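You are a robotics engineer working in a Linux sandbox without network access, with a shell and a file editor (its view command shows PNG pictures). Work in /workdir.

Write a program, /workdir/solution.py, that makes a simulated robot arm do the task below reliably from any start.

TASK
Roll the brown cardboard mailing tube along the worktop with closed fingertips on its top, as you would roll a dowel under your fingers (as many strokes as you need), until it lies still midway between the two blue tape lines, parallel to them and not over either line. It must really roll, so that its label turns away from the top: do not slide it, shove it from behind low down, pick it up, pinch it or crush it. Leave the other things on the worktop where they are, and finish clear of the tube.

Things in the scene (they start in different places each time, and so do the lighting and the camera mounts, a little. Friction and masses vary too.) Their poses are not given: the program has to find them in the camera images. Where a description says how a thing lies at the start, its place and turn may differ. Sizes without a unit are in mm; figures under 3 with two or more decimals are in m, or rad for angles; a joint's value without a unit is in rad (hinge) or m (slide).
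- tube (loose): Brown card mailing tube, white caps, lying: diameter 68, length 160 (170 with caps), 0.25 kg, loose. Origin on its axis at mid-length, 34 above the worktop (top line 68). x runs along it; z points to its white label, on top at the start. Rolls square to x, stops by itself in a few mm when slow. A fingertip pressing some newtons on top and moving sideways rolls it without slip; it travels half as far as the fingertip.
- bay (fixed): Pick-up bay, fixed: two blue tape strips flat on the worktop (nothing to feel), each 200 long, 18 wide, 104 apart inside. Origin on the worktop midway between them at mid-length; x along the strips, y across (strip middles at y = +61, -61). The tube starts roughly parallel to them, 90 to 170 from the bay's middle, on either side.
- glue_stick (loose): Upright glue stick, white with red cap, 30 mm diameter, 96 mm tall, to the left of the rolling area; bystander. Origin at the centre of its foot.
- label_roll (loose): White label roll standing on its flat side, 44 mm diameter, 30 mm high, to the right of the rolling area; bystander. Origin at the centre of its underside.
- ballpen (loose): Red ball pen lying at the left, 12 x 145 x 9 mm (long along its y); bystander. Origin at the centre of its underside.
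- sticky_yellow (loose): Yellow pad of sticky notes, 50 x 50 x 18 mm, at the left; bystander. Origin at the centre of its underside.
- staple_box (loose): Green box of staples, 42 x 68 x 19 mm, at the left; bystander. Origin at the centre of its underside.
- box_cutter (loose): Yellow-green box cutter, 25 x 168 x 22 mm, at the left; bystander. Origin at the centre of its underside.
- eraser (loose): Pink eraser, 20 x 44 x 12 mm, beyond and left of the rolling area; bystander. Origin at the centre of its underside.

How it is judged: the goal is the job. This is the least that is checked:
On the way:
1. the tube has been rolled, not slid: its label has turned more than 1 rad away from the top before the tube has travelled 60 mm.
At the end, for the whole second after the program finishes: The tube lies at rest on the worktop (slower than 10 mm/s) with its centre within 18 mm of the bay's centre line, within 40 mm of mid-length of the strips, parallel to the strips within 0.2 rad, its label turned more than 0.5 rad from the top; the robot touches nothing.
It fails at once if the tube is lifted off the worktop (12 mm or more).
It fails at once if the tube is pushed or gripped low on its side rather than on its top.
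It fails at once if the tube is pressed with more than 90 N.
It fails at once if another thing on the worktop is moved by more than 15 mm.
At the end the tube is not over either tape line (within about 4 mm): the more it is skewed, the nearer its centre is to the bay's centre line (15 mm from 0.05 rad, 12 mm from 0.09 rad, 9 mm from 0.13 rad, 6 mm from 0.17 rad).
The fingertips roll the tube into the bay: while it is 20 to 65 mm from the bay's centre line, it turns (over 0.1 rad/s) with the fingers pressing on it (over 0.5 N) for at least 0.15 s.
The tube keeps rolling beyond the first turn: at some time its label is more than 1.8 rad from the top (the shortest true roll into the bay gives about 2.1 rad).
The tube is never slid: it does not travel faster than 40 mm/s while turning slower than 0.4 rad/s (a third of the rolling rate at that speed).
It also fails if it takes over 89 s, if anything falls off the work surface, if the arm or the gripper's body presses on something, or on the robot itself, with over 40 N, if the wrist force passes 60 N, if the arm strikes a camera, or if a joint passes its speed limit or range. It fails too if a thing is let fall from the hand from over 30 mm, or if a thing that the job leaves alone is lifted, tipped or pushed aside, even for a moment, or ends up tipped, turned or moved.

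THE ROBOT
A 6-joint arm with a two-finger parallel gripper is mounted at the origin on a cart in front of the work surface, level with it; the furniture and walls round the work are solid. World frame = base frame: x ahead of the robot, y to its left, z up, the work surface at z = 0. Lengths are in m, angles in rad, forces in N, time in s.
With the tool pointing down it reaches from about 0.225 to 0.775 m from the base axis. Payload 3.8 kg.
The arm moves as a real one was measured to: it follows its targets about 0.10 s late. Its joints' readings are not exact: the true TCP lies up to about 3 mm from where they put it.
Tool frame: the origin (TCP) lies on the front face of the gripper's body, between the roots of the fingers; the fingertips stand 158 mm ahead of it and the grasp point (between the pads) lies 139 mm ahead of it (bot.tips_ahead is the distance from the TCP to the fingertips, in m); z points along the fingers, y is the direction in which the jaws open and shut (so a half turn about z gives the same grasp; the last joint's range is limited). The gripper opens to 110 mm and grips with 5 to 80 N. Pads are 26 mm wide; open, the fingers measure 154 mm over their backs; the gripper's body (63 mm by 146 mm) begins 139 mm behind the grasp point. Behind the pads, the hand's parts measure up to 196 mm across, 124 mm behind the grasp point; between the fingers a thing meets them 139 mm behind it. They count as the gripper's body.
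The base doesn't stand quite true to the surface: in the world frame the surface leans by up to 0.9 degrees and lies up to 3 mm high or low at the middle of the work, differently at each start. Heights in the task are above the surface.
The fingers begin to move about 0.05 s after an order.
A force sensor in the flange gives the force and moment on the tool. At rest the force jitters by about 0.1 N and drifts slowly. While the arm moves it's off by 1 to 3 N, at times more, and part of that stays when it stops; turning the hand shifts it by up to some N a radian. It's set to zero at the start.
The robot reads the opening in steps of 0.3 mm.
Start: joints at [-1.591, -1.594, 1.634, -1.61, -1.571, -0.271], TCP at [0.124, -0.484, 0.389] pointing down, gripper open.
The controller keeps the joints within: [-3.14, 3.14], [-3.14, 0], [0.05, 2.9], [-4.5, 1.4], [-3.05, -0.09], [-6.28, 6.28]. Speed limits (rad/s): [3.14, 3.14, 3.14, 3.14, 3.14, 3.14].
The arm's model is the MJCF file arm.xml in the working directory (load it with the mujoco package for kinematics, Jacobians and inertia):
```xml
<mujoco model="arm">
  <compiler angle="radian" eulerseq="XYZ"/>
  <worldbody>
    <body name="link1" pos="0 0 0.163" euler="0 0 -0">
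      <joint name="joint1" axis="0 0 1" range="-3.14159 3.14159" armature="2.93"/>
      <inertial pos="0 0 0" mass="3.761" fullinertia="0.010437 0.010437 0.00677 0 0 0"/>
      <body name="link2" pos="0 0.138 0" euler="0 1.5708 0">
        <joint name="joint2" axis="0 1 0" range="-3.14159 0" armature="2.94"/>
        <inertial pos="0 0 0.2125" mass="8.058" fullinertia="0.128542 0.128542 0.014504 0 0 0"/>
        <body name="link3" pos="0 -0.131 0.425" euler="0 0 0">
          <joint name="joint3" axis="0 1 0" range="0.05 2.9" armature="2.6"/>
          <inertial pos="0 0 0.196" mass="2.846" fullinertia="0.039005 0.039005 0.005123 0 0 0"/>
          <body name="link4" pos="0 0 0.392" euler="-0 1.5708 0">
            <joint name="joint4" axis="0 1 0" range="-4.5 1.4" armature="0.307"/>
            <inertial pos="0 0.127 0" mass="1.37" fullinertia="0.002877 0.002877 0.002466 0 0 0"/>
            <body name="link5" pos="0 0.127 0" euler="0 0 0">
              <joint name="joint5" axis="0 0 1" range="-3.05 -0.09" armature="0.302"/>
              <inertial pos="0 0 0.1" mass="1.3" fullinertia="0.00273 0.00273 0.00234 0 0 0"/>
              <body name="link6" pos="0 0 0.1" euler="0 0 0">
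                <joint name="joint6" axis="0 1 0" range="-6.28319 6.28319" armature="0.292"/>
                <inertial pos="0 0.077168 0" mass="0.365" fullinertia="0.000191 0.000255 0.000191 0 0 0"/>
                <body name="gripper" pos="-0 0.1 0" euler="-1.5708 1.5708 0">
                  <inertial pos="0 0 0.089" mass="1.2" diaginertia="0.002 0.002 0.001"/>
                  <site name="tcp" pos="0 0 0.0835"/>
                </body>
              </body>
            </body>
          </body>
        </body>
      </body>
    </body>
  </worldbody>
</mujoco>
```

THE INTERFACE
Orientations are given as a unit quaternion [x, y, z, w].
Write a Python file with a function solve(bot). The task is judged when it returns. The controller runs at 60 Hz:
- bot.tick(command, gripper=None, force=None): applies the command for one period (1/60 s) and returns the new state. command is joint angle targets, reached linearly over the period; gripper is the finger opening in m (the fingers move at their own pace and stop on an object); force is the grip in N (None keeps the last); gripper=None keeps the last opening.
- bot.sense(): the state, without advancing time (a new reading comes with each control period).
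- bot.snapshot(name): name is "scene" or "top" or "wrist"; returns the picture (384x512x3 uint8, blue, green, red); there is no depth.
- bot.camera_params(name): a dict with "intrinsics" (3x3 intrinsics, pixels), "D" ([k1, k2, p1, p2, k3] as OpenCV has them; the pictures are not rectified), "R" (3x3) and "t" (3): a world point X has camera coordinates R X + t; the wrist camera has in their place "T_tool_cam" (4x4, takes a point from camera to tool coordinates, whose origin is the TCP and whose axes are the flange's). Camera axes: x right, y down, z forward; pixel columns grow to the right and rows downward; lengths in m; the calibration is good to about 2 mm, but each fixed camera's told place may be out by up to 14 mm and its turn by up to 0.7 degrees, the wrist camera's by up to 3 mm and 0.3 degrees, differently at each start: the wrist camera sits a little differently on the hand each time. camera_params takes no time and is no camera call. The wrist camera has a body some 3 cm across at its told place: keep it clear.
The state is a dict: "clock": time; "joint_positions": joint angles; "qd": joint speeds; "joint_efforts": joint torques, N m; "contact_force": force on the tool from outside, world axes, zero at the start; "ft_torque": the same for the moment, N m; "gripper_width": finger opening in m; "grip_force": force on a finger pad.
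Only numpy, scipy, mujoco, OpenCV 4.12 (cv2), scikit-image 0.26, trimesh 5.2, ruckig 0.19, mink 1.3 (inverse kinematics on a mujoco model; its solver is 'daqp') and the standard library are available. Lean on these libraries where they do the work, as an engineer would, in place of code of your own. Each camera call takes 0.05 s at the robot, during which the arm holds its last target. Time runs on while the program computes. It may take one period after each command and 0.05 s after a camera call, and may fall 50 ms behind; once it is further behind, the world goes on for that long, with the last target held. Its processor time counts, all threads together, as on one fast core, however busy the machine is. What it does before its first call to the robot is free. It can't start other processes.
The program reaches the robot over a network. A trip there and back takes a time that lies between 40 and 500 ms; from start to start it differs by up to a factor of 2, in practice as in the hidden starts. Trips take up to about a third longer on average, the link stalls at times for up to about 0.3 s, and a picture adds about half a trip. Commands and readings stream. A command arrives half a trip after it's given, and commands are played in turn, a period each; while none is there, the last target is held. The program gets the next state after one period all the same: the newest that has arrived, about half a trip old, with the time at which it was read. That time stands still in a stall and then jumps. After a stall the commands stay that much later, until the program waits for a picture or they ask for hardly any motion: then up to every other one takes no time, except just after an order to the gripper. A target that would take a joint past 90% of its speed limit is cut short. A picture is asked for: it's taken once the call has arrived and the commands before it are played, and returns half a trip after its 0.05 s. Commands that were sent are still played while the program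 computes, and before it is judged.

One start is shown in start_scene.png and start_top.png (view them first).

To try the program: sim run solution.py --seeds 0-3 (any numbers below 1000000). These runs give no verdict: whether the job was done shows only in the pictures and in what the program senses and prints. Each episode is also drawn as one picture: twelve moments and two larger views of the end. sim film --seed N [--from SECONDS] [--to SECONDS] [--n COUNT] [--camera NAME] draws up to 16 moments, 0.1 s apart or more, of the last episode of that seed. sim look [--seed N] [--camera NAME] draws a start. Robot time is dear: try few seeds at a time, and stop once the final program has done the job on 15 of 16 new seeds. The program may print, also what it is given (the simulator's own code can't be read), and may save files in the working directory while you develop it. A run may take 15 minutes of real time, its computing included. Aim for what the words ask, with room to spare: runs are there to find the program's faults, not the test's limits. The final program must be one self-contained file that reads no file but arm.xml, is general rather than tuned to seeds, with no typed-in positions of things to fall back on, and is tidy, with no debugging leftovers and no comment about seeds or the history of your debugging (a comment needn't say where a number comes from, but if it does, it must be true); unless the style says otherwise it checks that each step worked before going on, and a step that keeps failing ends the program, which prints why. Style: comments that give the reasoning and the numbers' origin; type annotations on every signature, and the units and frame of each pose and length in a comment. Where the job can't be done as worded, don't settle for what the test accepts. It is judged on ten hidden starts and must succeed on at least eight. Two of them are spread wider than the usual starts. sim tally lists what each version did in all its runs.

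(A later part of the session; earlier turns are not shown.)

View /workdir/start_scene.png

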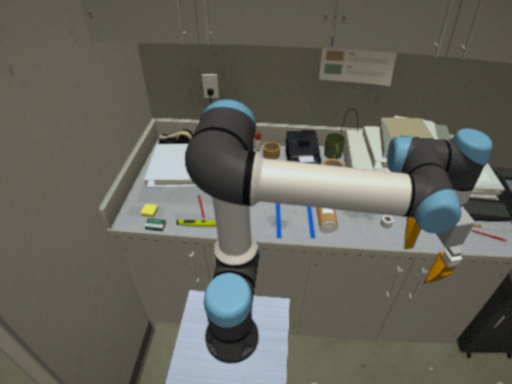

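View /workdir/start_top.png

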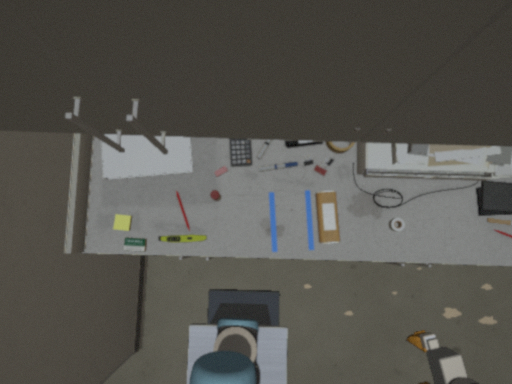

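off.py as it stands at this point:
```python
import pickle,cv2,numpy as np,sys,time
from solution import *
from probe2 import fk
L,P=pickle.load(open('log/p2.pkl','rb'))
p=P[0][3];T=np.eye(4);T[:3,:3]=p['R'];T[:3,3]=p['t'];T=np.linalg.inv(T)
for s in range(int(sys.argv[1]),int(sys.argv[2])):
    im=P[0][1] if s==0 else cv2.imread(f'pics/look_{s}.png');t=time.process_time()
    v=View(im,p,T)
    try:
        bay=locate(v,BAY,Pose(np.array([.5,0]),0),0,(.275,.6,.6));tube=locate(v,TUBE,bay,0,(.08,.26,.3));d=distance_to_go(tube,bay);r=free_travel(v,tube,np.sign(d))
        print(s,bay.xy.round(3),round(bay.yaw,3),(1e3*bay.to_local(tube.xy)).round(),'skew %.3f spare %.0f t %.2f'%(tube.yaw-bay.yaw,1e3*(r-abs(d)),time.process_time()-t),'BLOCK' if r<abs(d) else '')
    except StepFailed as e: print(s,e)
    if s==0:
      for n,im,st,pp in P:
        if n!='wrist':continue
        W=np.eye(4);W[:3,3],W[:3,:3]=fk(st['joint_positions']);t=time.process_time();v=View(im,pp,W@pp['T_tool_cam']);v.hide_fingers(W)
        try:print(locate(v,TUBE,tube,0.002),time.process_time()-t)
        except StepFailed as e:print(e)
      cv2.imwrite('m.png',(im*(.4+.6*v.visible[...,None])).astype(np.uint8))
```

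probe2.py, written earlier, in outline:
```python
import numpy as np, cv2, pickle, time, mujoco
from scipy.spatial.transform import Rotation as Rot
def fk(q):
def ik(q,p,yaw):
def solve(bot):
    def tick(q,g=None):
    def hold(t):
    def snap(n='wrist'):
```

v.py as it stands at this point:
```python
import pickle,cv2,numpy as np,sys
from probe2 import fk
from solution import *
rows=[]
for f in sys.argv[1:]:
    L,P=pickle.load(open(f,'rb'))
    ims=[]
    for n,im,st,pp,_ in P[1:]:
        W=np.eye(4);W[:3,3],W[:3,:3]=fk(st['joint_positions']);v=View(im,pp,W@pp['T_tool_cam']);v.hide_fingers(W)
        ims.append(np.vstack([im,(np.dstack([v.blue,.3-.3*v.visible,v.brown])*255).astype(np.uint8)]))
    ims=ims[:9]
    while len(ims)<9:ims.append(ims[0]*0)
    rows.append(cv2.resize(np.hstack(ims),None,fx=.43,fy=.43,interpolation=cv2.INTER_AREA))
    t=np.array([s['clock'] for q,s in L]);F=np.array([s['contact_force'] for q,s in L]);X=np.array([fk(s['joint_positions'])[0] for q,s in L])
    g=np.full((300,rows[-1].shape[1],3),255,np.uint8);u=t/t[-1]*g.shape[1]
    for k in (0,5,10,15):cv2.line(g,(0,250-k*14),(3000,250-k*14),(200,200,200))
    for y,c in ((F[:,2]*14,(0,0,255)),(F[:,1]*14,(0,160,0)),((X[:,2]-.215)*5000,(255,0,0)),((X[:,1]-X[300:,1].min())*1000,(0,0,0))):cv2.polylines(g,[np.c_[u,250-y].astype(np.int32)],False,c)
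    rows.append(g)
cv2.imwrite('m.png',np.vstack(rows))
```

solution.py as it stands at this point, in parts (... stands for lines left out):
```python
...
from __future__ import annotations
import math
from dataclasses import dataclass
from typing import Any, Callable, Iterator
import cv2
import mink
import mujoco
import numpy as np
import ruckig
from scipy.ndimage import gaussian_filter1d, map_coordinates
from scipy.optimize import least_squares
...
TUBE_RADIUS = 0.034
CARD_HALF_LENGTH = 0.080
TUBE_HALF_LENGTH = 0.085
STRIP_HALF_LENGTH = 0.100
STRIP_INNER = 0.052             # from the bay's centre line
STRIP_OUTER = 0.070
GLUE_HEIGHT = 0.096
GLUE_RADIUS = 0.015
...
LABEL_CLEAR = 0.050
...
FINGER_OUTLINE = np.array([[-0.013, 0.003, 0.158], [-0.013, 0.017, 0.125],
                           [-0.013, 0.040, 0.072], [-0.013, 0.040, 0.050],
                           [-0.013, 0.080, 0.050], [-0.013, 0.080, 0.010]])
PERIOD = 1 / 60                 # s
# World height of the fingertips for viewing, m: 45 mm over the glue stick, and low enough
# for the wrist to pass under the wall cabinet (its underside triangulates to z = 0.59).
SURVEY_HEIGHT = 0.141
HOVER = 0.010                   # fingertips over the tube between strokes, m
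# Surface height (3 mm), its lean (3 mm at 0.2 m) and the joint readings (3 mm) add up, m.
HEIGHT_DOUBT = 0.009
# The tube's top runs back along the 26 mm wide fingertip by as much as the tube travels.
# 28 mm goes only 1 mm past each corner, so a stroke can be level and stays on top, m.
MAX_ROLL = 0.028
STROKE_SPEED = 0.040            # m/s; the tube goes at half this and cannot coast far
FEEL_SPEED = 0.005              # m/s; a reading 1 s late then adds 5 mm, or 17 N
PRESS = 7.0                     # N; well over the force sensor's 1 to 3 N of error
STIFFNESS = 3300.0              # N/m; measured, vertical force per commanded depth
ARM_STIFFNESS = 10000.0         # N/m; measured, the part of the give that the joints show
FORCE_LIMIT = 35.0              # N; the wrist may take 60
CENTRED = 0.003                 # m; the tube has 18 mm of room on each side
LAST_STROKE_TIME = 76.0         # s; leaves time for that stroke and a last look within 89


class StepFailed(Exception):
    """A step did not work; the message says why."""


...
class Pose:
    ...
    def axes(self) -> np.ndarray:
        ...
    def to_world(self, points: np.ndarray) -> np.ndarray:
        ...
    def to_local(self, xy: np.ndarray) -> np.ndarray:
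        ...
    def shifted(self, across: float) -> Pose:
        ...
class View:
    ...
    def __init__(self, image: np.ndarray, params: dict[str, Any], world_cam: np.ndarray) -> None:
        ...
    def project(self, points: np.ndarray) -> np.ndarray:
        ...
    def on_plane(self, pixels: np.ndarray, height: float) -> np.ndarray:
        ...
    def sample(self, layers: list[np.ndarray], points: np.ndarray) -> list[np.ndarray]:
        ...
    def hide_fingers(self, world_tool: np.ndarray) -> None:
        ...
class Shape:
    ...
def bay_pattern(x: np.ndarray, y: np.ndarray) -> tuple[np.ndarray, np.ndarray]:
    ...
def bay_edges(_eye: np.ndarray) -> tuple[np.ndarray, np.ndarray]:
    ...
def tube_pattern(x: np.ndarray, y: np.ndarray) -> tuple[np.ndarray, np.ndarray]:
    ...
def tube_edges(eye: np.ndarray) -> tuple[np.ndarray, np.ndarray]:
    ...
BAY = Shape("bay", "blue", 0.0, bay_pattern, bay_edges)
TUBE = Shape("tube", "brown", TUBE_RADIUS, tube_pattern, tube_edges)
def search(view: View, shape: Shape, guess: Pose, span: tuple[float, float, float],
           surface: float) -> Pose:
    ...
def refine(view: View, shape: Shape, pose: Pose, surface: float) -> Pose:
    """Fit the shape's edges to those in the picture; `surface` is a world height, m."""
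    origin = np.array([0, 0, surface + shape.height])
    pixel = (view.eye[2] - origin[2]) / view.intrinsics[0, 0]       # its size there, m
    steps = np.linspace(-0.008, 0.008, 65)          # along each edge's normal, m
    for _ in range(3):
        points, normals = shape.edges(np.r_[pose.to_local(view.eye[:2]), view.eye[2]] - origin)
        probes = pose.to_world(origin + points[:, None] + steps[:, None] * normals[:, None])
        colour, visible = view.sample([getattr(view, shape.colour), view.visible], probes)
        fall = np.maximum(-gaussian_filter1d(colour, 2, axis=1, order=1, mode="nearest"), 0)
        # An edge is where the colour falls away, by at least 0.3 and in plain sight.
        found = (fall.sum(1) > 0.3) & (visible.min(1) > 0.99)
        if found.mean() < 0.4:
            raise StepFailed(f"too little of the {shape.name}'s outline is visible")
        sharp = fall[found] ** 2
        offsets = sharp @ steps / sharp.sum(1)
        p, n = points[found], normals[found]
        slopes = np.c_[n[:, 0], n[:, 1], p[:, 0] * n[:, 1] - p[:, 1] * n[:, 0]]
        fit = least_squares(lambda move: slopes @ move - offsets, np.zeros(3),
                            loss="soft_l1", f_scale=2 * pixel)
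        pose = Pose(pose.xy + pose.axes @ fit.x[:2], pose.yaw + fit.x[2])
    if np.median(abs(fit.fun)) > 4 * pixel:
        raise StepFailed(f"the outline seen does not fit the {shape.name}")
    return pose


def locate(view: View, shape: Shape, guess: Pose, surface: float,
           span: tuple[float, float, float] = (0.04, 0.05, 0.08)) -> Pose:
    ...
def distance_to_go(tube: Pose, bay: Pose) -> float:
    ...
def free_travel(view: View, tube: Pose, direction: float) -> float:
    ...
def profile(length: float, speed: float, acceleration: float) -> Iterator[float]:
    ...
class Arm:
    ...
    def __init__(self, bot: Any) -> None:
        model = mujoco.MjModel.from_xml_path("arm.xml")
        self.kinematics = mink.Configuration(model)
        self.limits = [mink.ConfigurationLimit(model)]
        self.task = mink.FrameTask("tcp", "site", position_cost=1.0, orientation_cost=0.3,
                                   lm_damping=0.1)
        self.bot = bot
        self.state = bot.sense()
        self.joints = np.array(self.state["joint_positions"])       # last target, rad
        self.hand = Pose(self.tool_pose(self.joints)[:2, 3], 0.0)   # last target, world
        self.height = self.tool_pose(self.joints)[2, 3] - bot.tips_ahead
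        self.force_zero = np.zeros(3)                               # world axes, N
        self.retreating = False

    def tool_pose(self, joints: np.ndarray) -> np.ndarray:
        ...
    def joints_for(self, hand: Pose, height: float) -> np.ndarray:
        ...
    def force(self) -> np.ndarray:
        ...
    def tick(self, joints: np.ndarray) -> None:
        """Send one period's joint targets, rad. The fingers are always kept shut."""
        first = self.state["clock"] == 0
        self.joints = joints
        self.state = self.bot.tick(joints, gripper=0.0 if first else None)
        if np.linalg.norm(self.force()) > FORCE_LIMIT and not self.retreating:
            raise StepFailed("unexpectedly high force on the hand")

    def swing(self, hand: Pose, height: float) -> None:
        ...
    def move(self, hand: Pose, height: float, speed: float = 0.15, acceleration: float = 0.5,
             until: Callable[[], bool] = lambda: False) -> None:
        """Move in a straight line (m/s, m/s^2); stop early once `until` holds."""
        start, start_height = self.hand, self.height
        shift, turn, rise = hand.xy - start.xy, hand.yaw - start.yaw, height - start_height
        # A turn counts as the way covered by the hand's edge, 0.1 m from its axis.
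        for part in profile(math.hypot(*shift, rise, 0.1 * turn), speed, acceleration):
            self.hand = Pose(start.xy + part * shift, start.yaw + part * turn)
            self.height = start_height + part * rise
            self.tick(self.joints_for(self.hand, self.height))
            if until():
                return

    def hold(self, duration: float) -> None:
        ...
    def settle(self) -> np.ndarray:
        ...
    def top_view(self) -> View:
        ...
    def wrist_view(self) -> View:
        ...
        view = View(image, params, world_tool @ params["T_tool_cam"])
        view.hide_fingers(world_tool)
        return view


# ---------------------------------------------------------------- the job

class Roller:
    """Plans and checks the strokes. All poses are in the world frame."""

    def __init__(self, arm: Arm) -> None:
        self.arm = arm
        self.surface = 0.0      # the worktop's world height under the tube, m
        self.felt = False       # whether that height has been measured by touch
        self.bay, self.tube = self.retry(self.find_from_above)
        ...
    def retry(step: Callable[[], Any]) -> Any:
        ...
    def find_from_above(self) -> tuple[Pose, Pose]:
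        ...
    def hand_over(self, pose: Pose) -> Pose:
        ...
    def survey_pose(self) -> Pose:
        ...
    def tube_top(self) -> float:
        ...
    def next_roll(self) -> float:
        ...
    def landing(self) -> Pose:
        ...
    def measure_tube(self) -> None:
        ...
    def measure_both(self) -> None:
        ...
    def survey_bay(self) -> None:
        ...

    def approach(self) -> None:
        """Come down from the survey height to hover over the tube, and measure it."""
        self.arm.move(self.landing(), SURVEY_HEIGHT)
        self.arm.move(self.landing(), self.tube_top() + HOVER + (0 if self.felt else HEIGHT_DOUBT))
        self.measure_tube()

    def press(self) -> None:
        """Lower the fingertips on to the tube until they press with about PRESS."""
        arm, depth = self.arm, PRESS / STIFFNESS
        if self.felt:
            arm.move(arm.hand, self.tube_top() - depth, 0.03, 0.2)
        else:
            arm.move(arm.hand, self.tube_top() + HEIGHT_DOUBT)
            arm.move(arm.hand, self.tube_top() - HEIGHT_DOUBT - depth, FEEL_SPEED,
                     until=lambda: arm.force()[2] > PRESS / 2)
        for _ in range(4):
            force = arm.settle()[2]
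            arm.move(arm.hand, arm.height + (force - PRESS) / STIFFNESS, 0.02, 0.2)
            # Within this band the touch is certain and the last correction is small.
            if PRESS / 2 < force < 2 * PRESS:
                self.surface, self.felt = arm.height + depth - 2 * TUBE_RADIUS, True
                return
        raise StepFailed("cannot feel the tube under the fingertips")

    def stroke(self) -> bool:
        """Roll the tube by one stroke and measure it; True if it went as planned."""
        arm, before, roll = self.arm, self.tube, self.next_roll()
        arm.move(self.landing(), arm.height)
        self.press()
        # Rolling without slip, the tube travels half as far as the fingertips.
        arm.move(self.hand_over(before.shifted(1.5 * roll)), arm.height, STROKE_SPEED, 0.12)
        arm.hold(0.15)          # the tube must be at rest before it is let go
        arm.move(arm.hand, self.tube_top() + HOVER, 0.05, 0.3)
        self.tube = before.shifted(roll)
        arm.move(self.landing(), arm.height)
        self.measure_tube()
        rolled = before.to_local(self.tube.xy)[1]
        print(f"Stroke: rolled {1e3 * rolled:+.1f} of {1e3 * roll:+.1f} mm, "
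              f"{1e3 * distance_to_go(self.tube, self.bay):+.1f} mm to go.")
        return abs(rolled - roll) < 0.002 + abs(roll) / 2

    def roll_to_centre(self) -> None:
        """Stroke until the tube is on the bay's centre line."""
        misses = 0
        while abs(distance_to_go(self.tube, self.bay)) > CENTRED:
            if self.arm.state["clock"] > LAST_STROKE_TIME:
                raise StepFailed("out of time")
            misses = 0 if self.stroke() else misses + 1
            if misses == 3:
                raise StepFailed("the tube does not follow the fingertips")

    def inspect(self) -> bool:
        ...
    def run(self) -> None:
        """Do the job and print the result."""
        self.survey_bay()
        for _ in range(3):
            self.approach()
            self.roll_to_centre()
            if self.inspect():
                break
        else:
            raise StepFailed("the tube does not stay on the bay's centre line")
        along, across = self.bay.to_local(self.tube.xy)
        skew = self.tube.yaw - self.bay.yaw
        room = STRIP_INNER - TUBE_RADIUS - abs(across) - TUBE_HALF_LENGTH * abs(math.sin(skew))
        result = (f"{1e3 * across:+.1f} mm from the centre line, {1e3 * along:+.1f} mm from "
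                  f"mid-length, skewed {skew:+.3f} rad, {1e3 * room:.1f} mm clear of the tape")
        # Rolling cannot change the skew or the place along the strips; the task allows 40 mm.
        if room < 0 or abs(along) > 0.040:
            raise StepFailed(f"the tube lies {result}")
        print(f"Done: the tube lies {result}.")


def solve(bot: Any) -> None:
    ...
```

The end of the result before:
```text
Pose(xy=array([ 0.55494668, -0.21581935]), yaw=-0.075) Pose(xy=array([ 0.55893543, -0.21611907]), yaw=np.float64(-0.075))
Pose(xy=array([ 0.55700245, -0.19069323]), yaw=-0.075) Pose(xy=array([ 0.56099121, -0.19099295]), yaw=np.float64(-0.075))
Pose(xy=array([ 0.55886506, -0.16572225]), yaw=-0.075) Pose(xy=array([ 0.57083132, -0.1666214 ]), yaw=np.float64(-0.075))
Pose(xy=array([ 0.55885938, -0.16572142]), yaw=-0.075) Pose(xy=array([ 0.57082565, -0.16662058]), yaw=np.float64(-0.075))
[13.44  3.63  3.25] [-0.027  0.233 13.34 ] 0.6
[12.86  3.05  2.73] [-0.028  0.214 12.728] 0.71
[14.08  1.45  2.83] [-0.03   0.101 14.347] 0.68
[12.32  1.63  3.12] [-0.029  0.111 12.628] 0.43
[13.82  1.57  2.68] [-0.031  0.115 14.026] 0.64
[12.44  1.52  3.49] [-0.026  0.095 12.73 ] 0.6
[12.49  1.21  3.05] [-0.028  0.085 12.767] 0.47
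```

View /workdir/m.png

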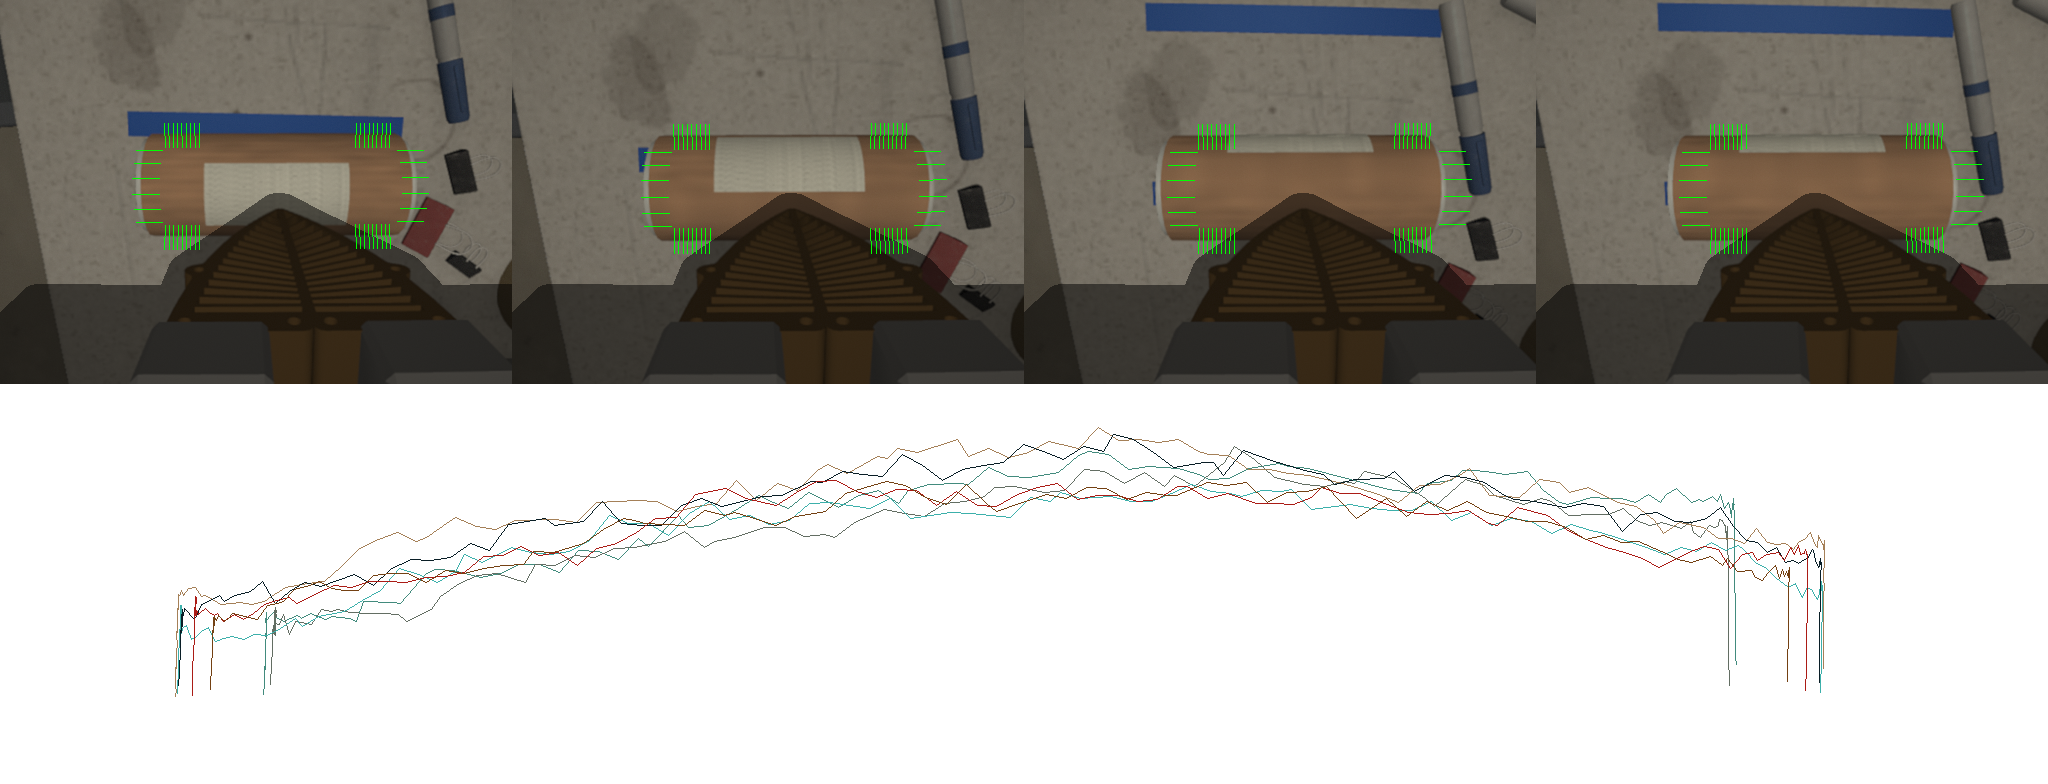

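```bash
cd /workdir; python - <<'E'
s=open('solution.py').read()
def R(a,b):
    global s
    assert s.count(a)==1,a
    s=s.replace(a,b)
R('''# The tube's top runs back along the 26 mm wide fingertip by as much as the tube travels.
# 28 mm goes only 1 mm past each corner, so a stroke can be level and stays on top, m.
MAX_ROLL = 0.028
''','''TIP_HALF_FLAT = 0.003           # m; fitted to the force measured along level strokes
# The tube's travel per stroke, m. The touch then stays within 0.3 rad of its top line.
MAX_ROLL = 0.025
''')
R("PRESS = 7.0 ","PRESS = 8.0 ")
R("LAST_STROKE_TIME = 76.0 ","LAST_STROKE_TIME = 72.0 ")
R('''    steps = np.linspace(-0.008, 0.008, 65)          # along each edge's normal, m
    for _ in range(3):
''','''    # Perspective can leave the pattern match 12 mm out along the tube, so start wide.
    for reach in (0.018, 0.008, 0.006, 0.006):
        steps = np.arange(-reach, reach + 1e-6, 0.00025)            # along the normals, m
''')
R("found.mean() < 0.4","found.mean() < 0.3")
R('''        self.state = bot.sense()
        self.joints = np.array(self.state["joint_positions"])       # last target, rad
''','''        self.joints = np.array(bot.sense()["joint_positions"])      # last target, rad
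        self.state = bot.tick(self.joints, gripper=0.0)             # shut for the whole job
''')
R('''rad. The fingers are always kept shut."""
        first = self.state["clock"] == 0
''','''rad, and watch the force."""
''')
R("self.bot.tick(joints, gripper=0.0 if first else None)","self.bot.tick(joints)")
R('''             until: Callable[[], bool] = lambda: False) -> None:
        """Move in a straight line (m/s, m/s^2); stop early once `until` holds."""
''','''             until: Callable[[], bool] = lambda: False,
             arch: Callable[[float], float] = lambda part: 0.0) -> None:
        """Move in a straight line (m/s, m/s^2) and stop early once `until` holds.
        `arch` gives extra height, m, for each fraction of the way."""
''')
R("start_height + part * rise\n","start_height + part * rise + arch(part)\n")
R('''class Roller:
''','''def tip_drop(offset: float) -> float:
    """How far below the tube's top line the fingertips touch, m, when their middle is
    `offset` (m) to one side of it."""
    return TUBE_RADIUS - math.sqrt(TUBE_RADIUS ** 2 - max(abs(offset) - TIP_HALF_FLAT, 0) ** 2)


class Roller:
''')
R('''    def press(self) -> None:
        """Lower the fingertips on to the tube until they press with about PRESS."""
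        arm, depth = self.arm, PRESS / STIFFNESS
''','''    def press(self, offset: float) -> None:
        """Lower the fingertips on to the tube, `offset` (m) from its top line, until they
        press with about PRESS."""
        arm, depth = self.arm, PRESS / STIFFNESS + tip_drop(offset)
''')
R('''        self.press()
        # Rolling without slip, the tube travels half as far as the fingertips.
        arm.move(self.hand_over(before.shifted(1.5 * roll)), arm.height, STROKE_SPEED, 0.12)
''','''        self.press(roll / 2)
        # Rolling without slip, the tube travels half as far as the fingertips, which ride
        # over its top on the way: following that curve keeps the force even.
        arm.move(self.hand_over(before.shifted(1.5 * roll)), arm.height, STROKE_SPEED, 0.12,
                 arch=lambda part: tip_drop(roll / 2) - tip_drop((part - 0.5) * roll))
''')
R('''            if self.arm.state["clock"] > LAST_STROKE_TIME:
                raise StepFailed("out of time")
''','''            self.check_time()
''')
R('''    def roll_to_centre(''','''    def check_time(self) -> None:
        """Give up while there is still time to lift the hand clear."""
        if self.arm.state["clock"] > LAST_STROKE_TIME:
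            raise StepFailed("out of time")

    def roll_to_centre(''')
R('''            self.approach()
''','''            self.check_time()
            self.approach()
''')
open('solution.py','w').write(s)
E
python off.py 1 91 | awk '/BLOCK|tube|bay/ || ($(NF-2)+0<40 && $(NF-2)!="inf")'
cat > rob.py <<'E'
import pickle,numpy as np,glob
from probe2 import fk
from solution import *
rng=np.random.default_rng(0)
for f in sorted(glob.glob('log/r_*')):
  L,P=pickle.load(open(f,'rb'));w=[]
  for n,im,st,pp,_ in P[2:-2]:
    W=np.eye(4);W[:3,3],W[:3,:3]=fk(st['joint_positions']);v=View(im,pp,W@pp['T_tool_cam']);v.hide_fingers(W)
    yaw=np.arctan(W[1,1]/W[0,1]);r=[]
    for k in range(8):
      try:p=locate(v,TUBE,Pose(W[:2,3]-.012*W[:2,0]+rng.uniform(-.025,.025,2),yaw+rng.uniform(-.06,.06)),rng.uniform(-.001,.001));r.append([*p.xy,p.yaw/10])
      except StepFailed as e:print(e)
    w.append(np.ptp(r,axis=0)*1e3)
  print(f,np.max(w,0).round(2))
E
python rob.py; mkdir -p old; mv log/r_* old/; cat solution.py tail.py > dev.py; sim run dev.py --seeds 0,6,32,84;python v.py log/r_*
```

View /workdir/m.png

```text
7 [ 0.559 -0.022] -0.041 [  2. 101.] skew 0.032 spare -24 t 0.12 BLOCK
32 [0.492 0.065] -0.07 [  -6. -158.] skew -0.013 spare 2 t 0.11 
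48 [0.483 0.006] 0.059 [   3. -101.] skew -0.004 spare 24 t 0.10 
53 [ 0.573 -0.186] 0.069 [  7. 117.] skew 0.016 spare 22 t 0.10 
68 [0.515 0.053] -0.001 [   7. -114.] skew 0.003 spare -35 t 0.11 BLOCK
log/r_17992150041.pkl [0.12 0.28 0.17]
log/r_17992150176.pkl [0.15 0.33 0.15]
seed 0: ran (29.65 s, 0.17 s of it while the program computed)
  peaks (forces smoothed over 0.04 s; joint_speed as a share of its limit): {'wrist_N': 13.43, 'joint_speed': 0.38}
  printed:
    Stroke: rolled +25.2 of +24.5 mm, +72.9 mm to go.
    Stroke: rolled +24.9 of +24.3 mm, +48.0 mm to go.
    Stroke: rolled +24.3 of +24.0 mm, +23.7 mm to go.
    Stroke: rolled +23.7 of +23.7 mm, +0.0 mm to go.
    Done: the tube lies +0.9 mm from the centre line, +2.9 mm from mid-length, skewed +0.021 rad, 15.3 mm clear of the tape.
    log/r_17992151607.pkl snap 0.15
seed 6: ran (43.37 s, 0.19 s of it while the program computed)
  peaks (forces smoothed over 0.04 s; joint_speed as a share of its limit): {'wrist_N': 9.14, 'joint_speed': 0.37}
  printed:
    Stroke: rolled -25.1 of -24.4 mm, -145.9 mm to go.
    Stroke: rolled -24.9 of -24.3 mm, -121.0 mm to go.
    Stroke: rolled -24.2 of -24.2 mm, -96.8 mm to go.
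    Stroke: rolled -24.8 of -24.2 mm, -72.0 mm to go.
    Stroke: rolled -24.5 of -24.0 mm, -47.5 mm to go.
    Stroke: rolled -24.1 of -23.8 mm, -23.5 mm to go.
    Stroke: rolled -23.6 of -23.5 mm, +0.1 mm to go.
    Done: the tube lies -1.1 mm from the centre line, +6.6 mm from mid-length, skewed +0.031 rad, 14.3 mm clear of the tape.
    log/r_17992151731.pkl snap 0.13
seed 32: ran (43.68 s, 0.18 s of it while the program computed)
  peaks (forces smoothed over 0.04 s; joint_speed as a share of its limit): {'wrist_N': 11.4, 'joint_speed': 0.38}
  printed:
    Stroke: rolled +23.2 of +22.7 mm, +135.7 mm to go.
    Stroke: rolled +22.8 of +22.6 mm, +112.9 mm to go.
    Stroke: rolled +22.7 of +22.6 mm, +90.2 mm to go.
    Stroke: rolled +23.4 of +22.5 mm, +66.8 mm to go.
    Stroke: rolled +22.6 of +22.3 mm, +44.1 mm to go.
    Stroke: rolled +22.4 of +22.1 mm, +21.7 mm to go.
    Stroke: rolled +21.7 of +21.7 mm, -0.0 mm to go.
    Done: the tube lies +0.8 mm from the centre line, -5.6 mm from mid-length, skewed -0.015 rad, 15.9 mm clear of the tape.
    log/r_17992151687.pkl snap 0.15
seed 84: ran (33.32 s, 0.16 s of it while the program computed)
  peaks (forces smoothed over 0.04 s; joint_speed as a share of its limit): {'wrist_N': 12.44, 'joint_speed': 0.38}
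  printed:
    Stroke: rolled +22.8 of +22.4 mm, +89.1 mm to go.
    Stroke: rolled +22.7 of +22.3 mm, +66.4 mm to go.
    Stroke: rolled +22.6 of +22.1 mm, +43.8 mm to go.
    Stroke: rolled +22.5 of +21.9 mm, +21.3 mm to go.
    Stroke: rolled +21.5 of +21.3 mm, -0.2 mm to go.
    Done: the tube lies +0.3 mm from the centre line, -2.1 mm from mid-length, skewed -0.023 rad, 15.7 mm clear of the tape.
    log/r_17992151623.pkl snap 0.13
seed 0 drawn, picture: /workdir/pics/film_8_0.png
seed 6 drawn, picture: /workdir/pics/film_8_6.png
seed 32 drawn, picture: /workdir/pics/film_8_32.png
seed 84 drawn, picture: /workdir/pics/film_8_84.png
4 run
```

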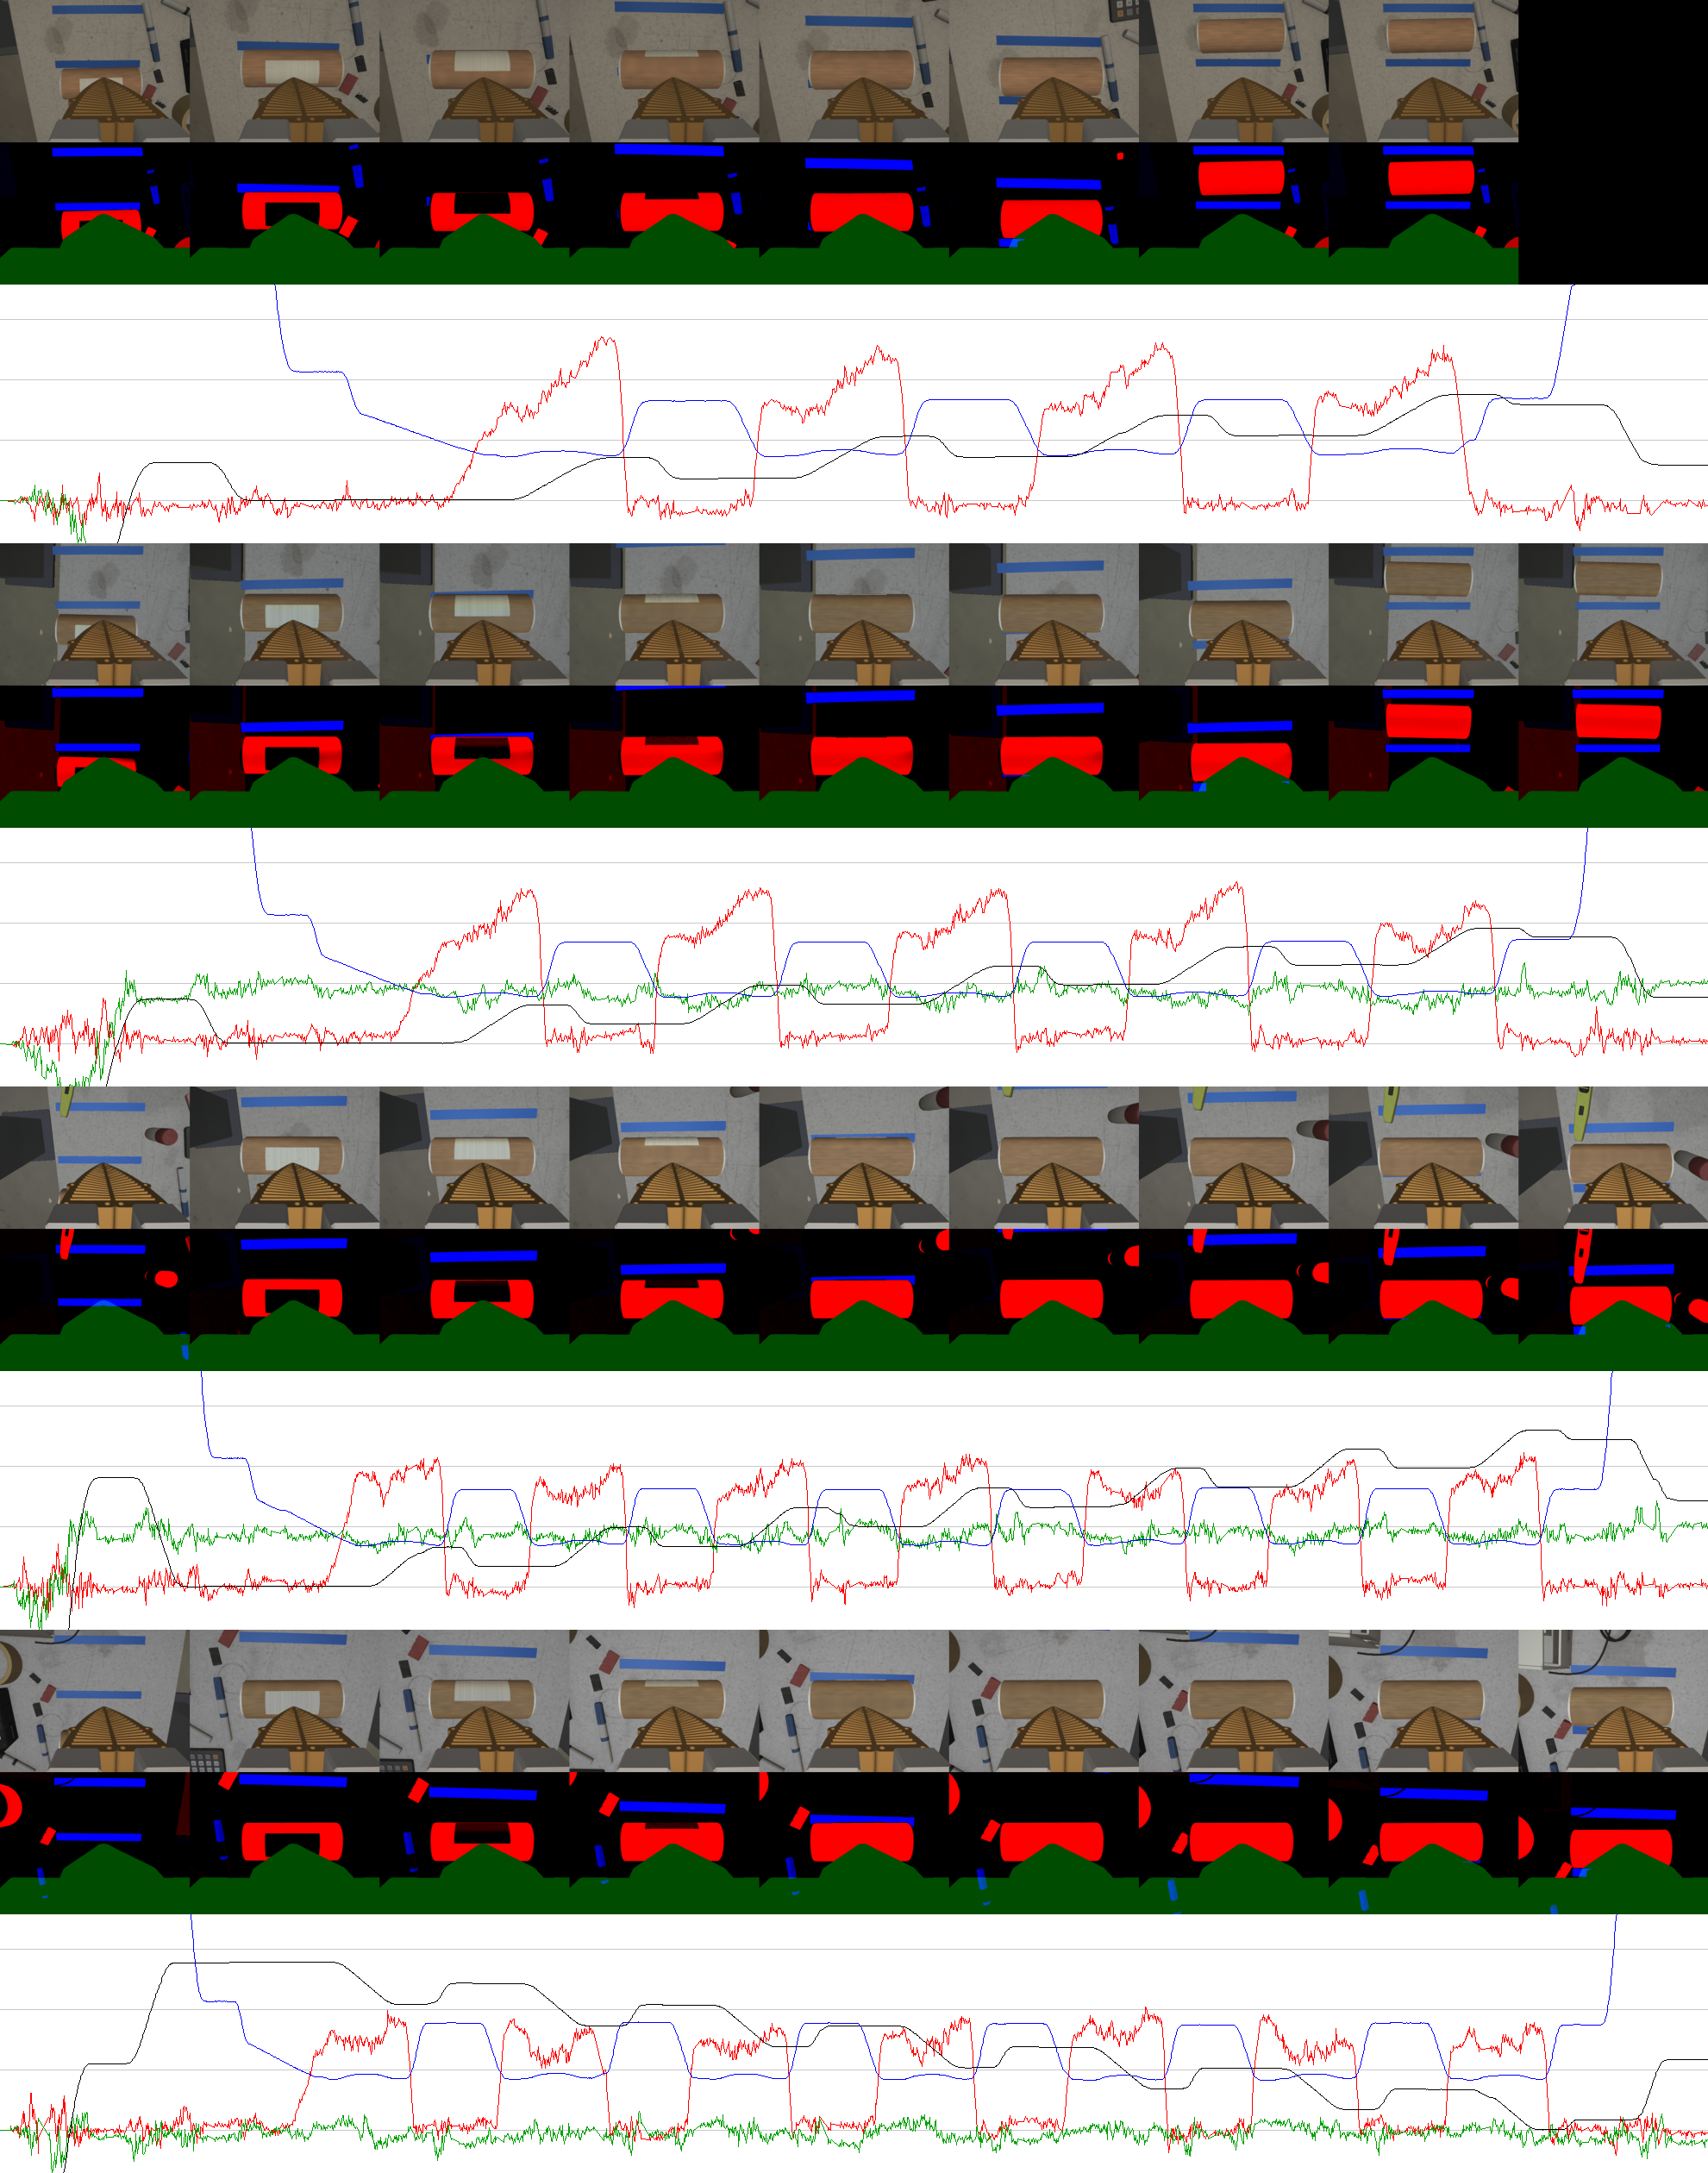

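```bash
cd /workdir; python - <<'E'
import cv2,numpy as np,pickle
from solution import *
from skimage.measure import label,regionprops
L,P=pickle.load(open('log/p2.pkl','rb'))
p=P[0][3];T=np.eye(4);T[:3,:3]=p['R'];T[:3,3]=p['t'];T=np.linalg.inv(T)
g=np.full((700,1500,3),255,np.uint8);A=[]
for s in range(1,91):
    v=View(cv2.imread(f'pics/look_{s}.png'),p,T);b,gr,r=np.moveaxis(v.log,-1,0)
    for q in regionprops(label((r-gr>.35)&(gr-b<.2))):
        xy=v.on_plane(np.array(q.centroid[::-1]),0)[0]
        if q.area>15 and -.4<xy[1]<.15 and .4<xy[0]<.72:A.append((s,*xy,q.area,q.axis_major_length/q.axis_minor_length))
    br=v.log.mean(-1);n=(cv2.medianBlur(cv2.convertScaleAbs(br,alpha=64,beta=128),41)-128.)/64
    for m,c in ((br>np.maximum(n,0)+.15,(0,0,0)),((gr-b>.4)&(gr-r>-.15),(0,200,0))):
      m=cv2.morphologyEx(m.astype(np.uint8),cv2.MORPH_OPEN,np.ones((2,2),np.uint8))
      bay=locate(v,BAY,Pose(np.array([.5,0]),0),0,(.275,.6,.6));tube=locate(v,TUBE,bay,0,(.08,.26,.3))
      if not m.any():continue
      for xy in v.on_plane(np.argwhere(m)[:,::-1],.02):
        l=tube.to_local(xy)
        if abs(l[0])<.1 and abs(l[1])<.04:continue
        cv2.circle(g,(int((.35-xy[1])*1500),int((.8-xy[0])*1500)),1,c)
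    for e in (-1,1):
        a=tube.to_world(np.array([[e*.085,0,0],[e*.085,distance_to_go(tube,bay)*1.25,0]]));cv2.line(g,*[(int((.35-x[1])*1500),int((.8-x[0])*1500)) for x in a],(255,100,0))
A=np.array(A);np.set_printoptions(precision=2,suppress=True)
for n,m in (('clip',A[:,2]<-.15),('glue',(A[:,2]>-.15)&(A[:,1]<.64)),('other',(A[:,2]>-.15)&(A[:,1]>=.64))):print(n,m.sum(),np.percentile(A[m][:,1:],[0,5,50,95,100],axis=0))
cv2.imwrite('m.png',g)
E
```

View /workdir/m.png

View /workdir/pics/film_8_32.png

```text
clip 90 [[ 0.66 -0.27 23.    2.14]
 [ 0.66 -0.26 32.    2.24]
 [ 0.68 -0.24 42.    2.41]
 [ 0.7  -0.22 46.    2.75]
 [ 0.71 -0.22 52.    3.02]]
glue 81 [[ 0.53 -0.05 18.    1.  ]
 [ 0.54  0.04 31.    1.09]
 [ 0.59  0.09 45.    1.17]
 [ 0.64  0.13 53.    1.29]
 [ 0.64  0.14 84.   16.39]]
other 8 [[ 0.64  0.08 30.    1.  ]
 [ 0.64  0.08 30.7   1.06]
 [ 0.65  0.09 40.    1.22]
 [ 0.69  0.14 63.35 11.23]
 [ 0.7   0.15 70.   16.6 ]]
```

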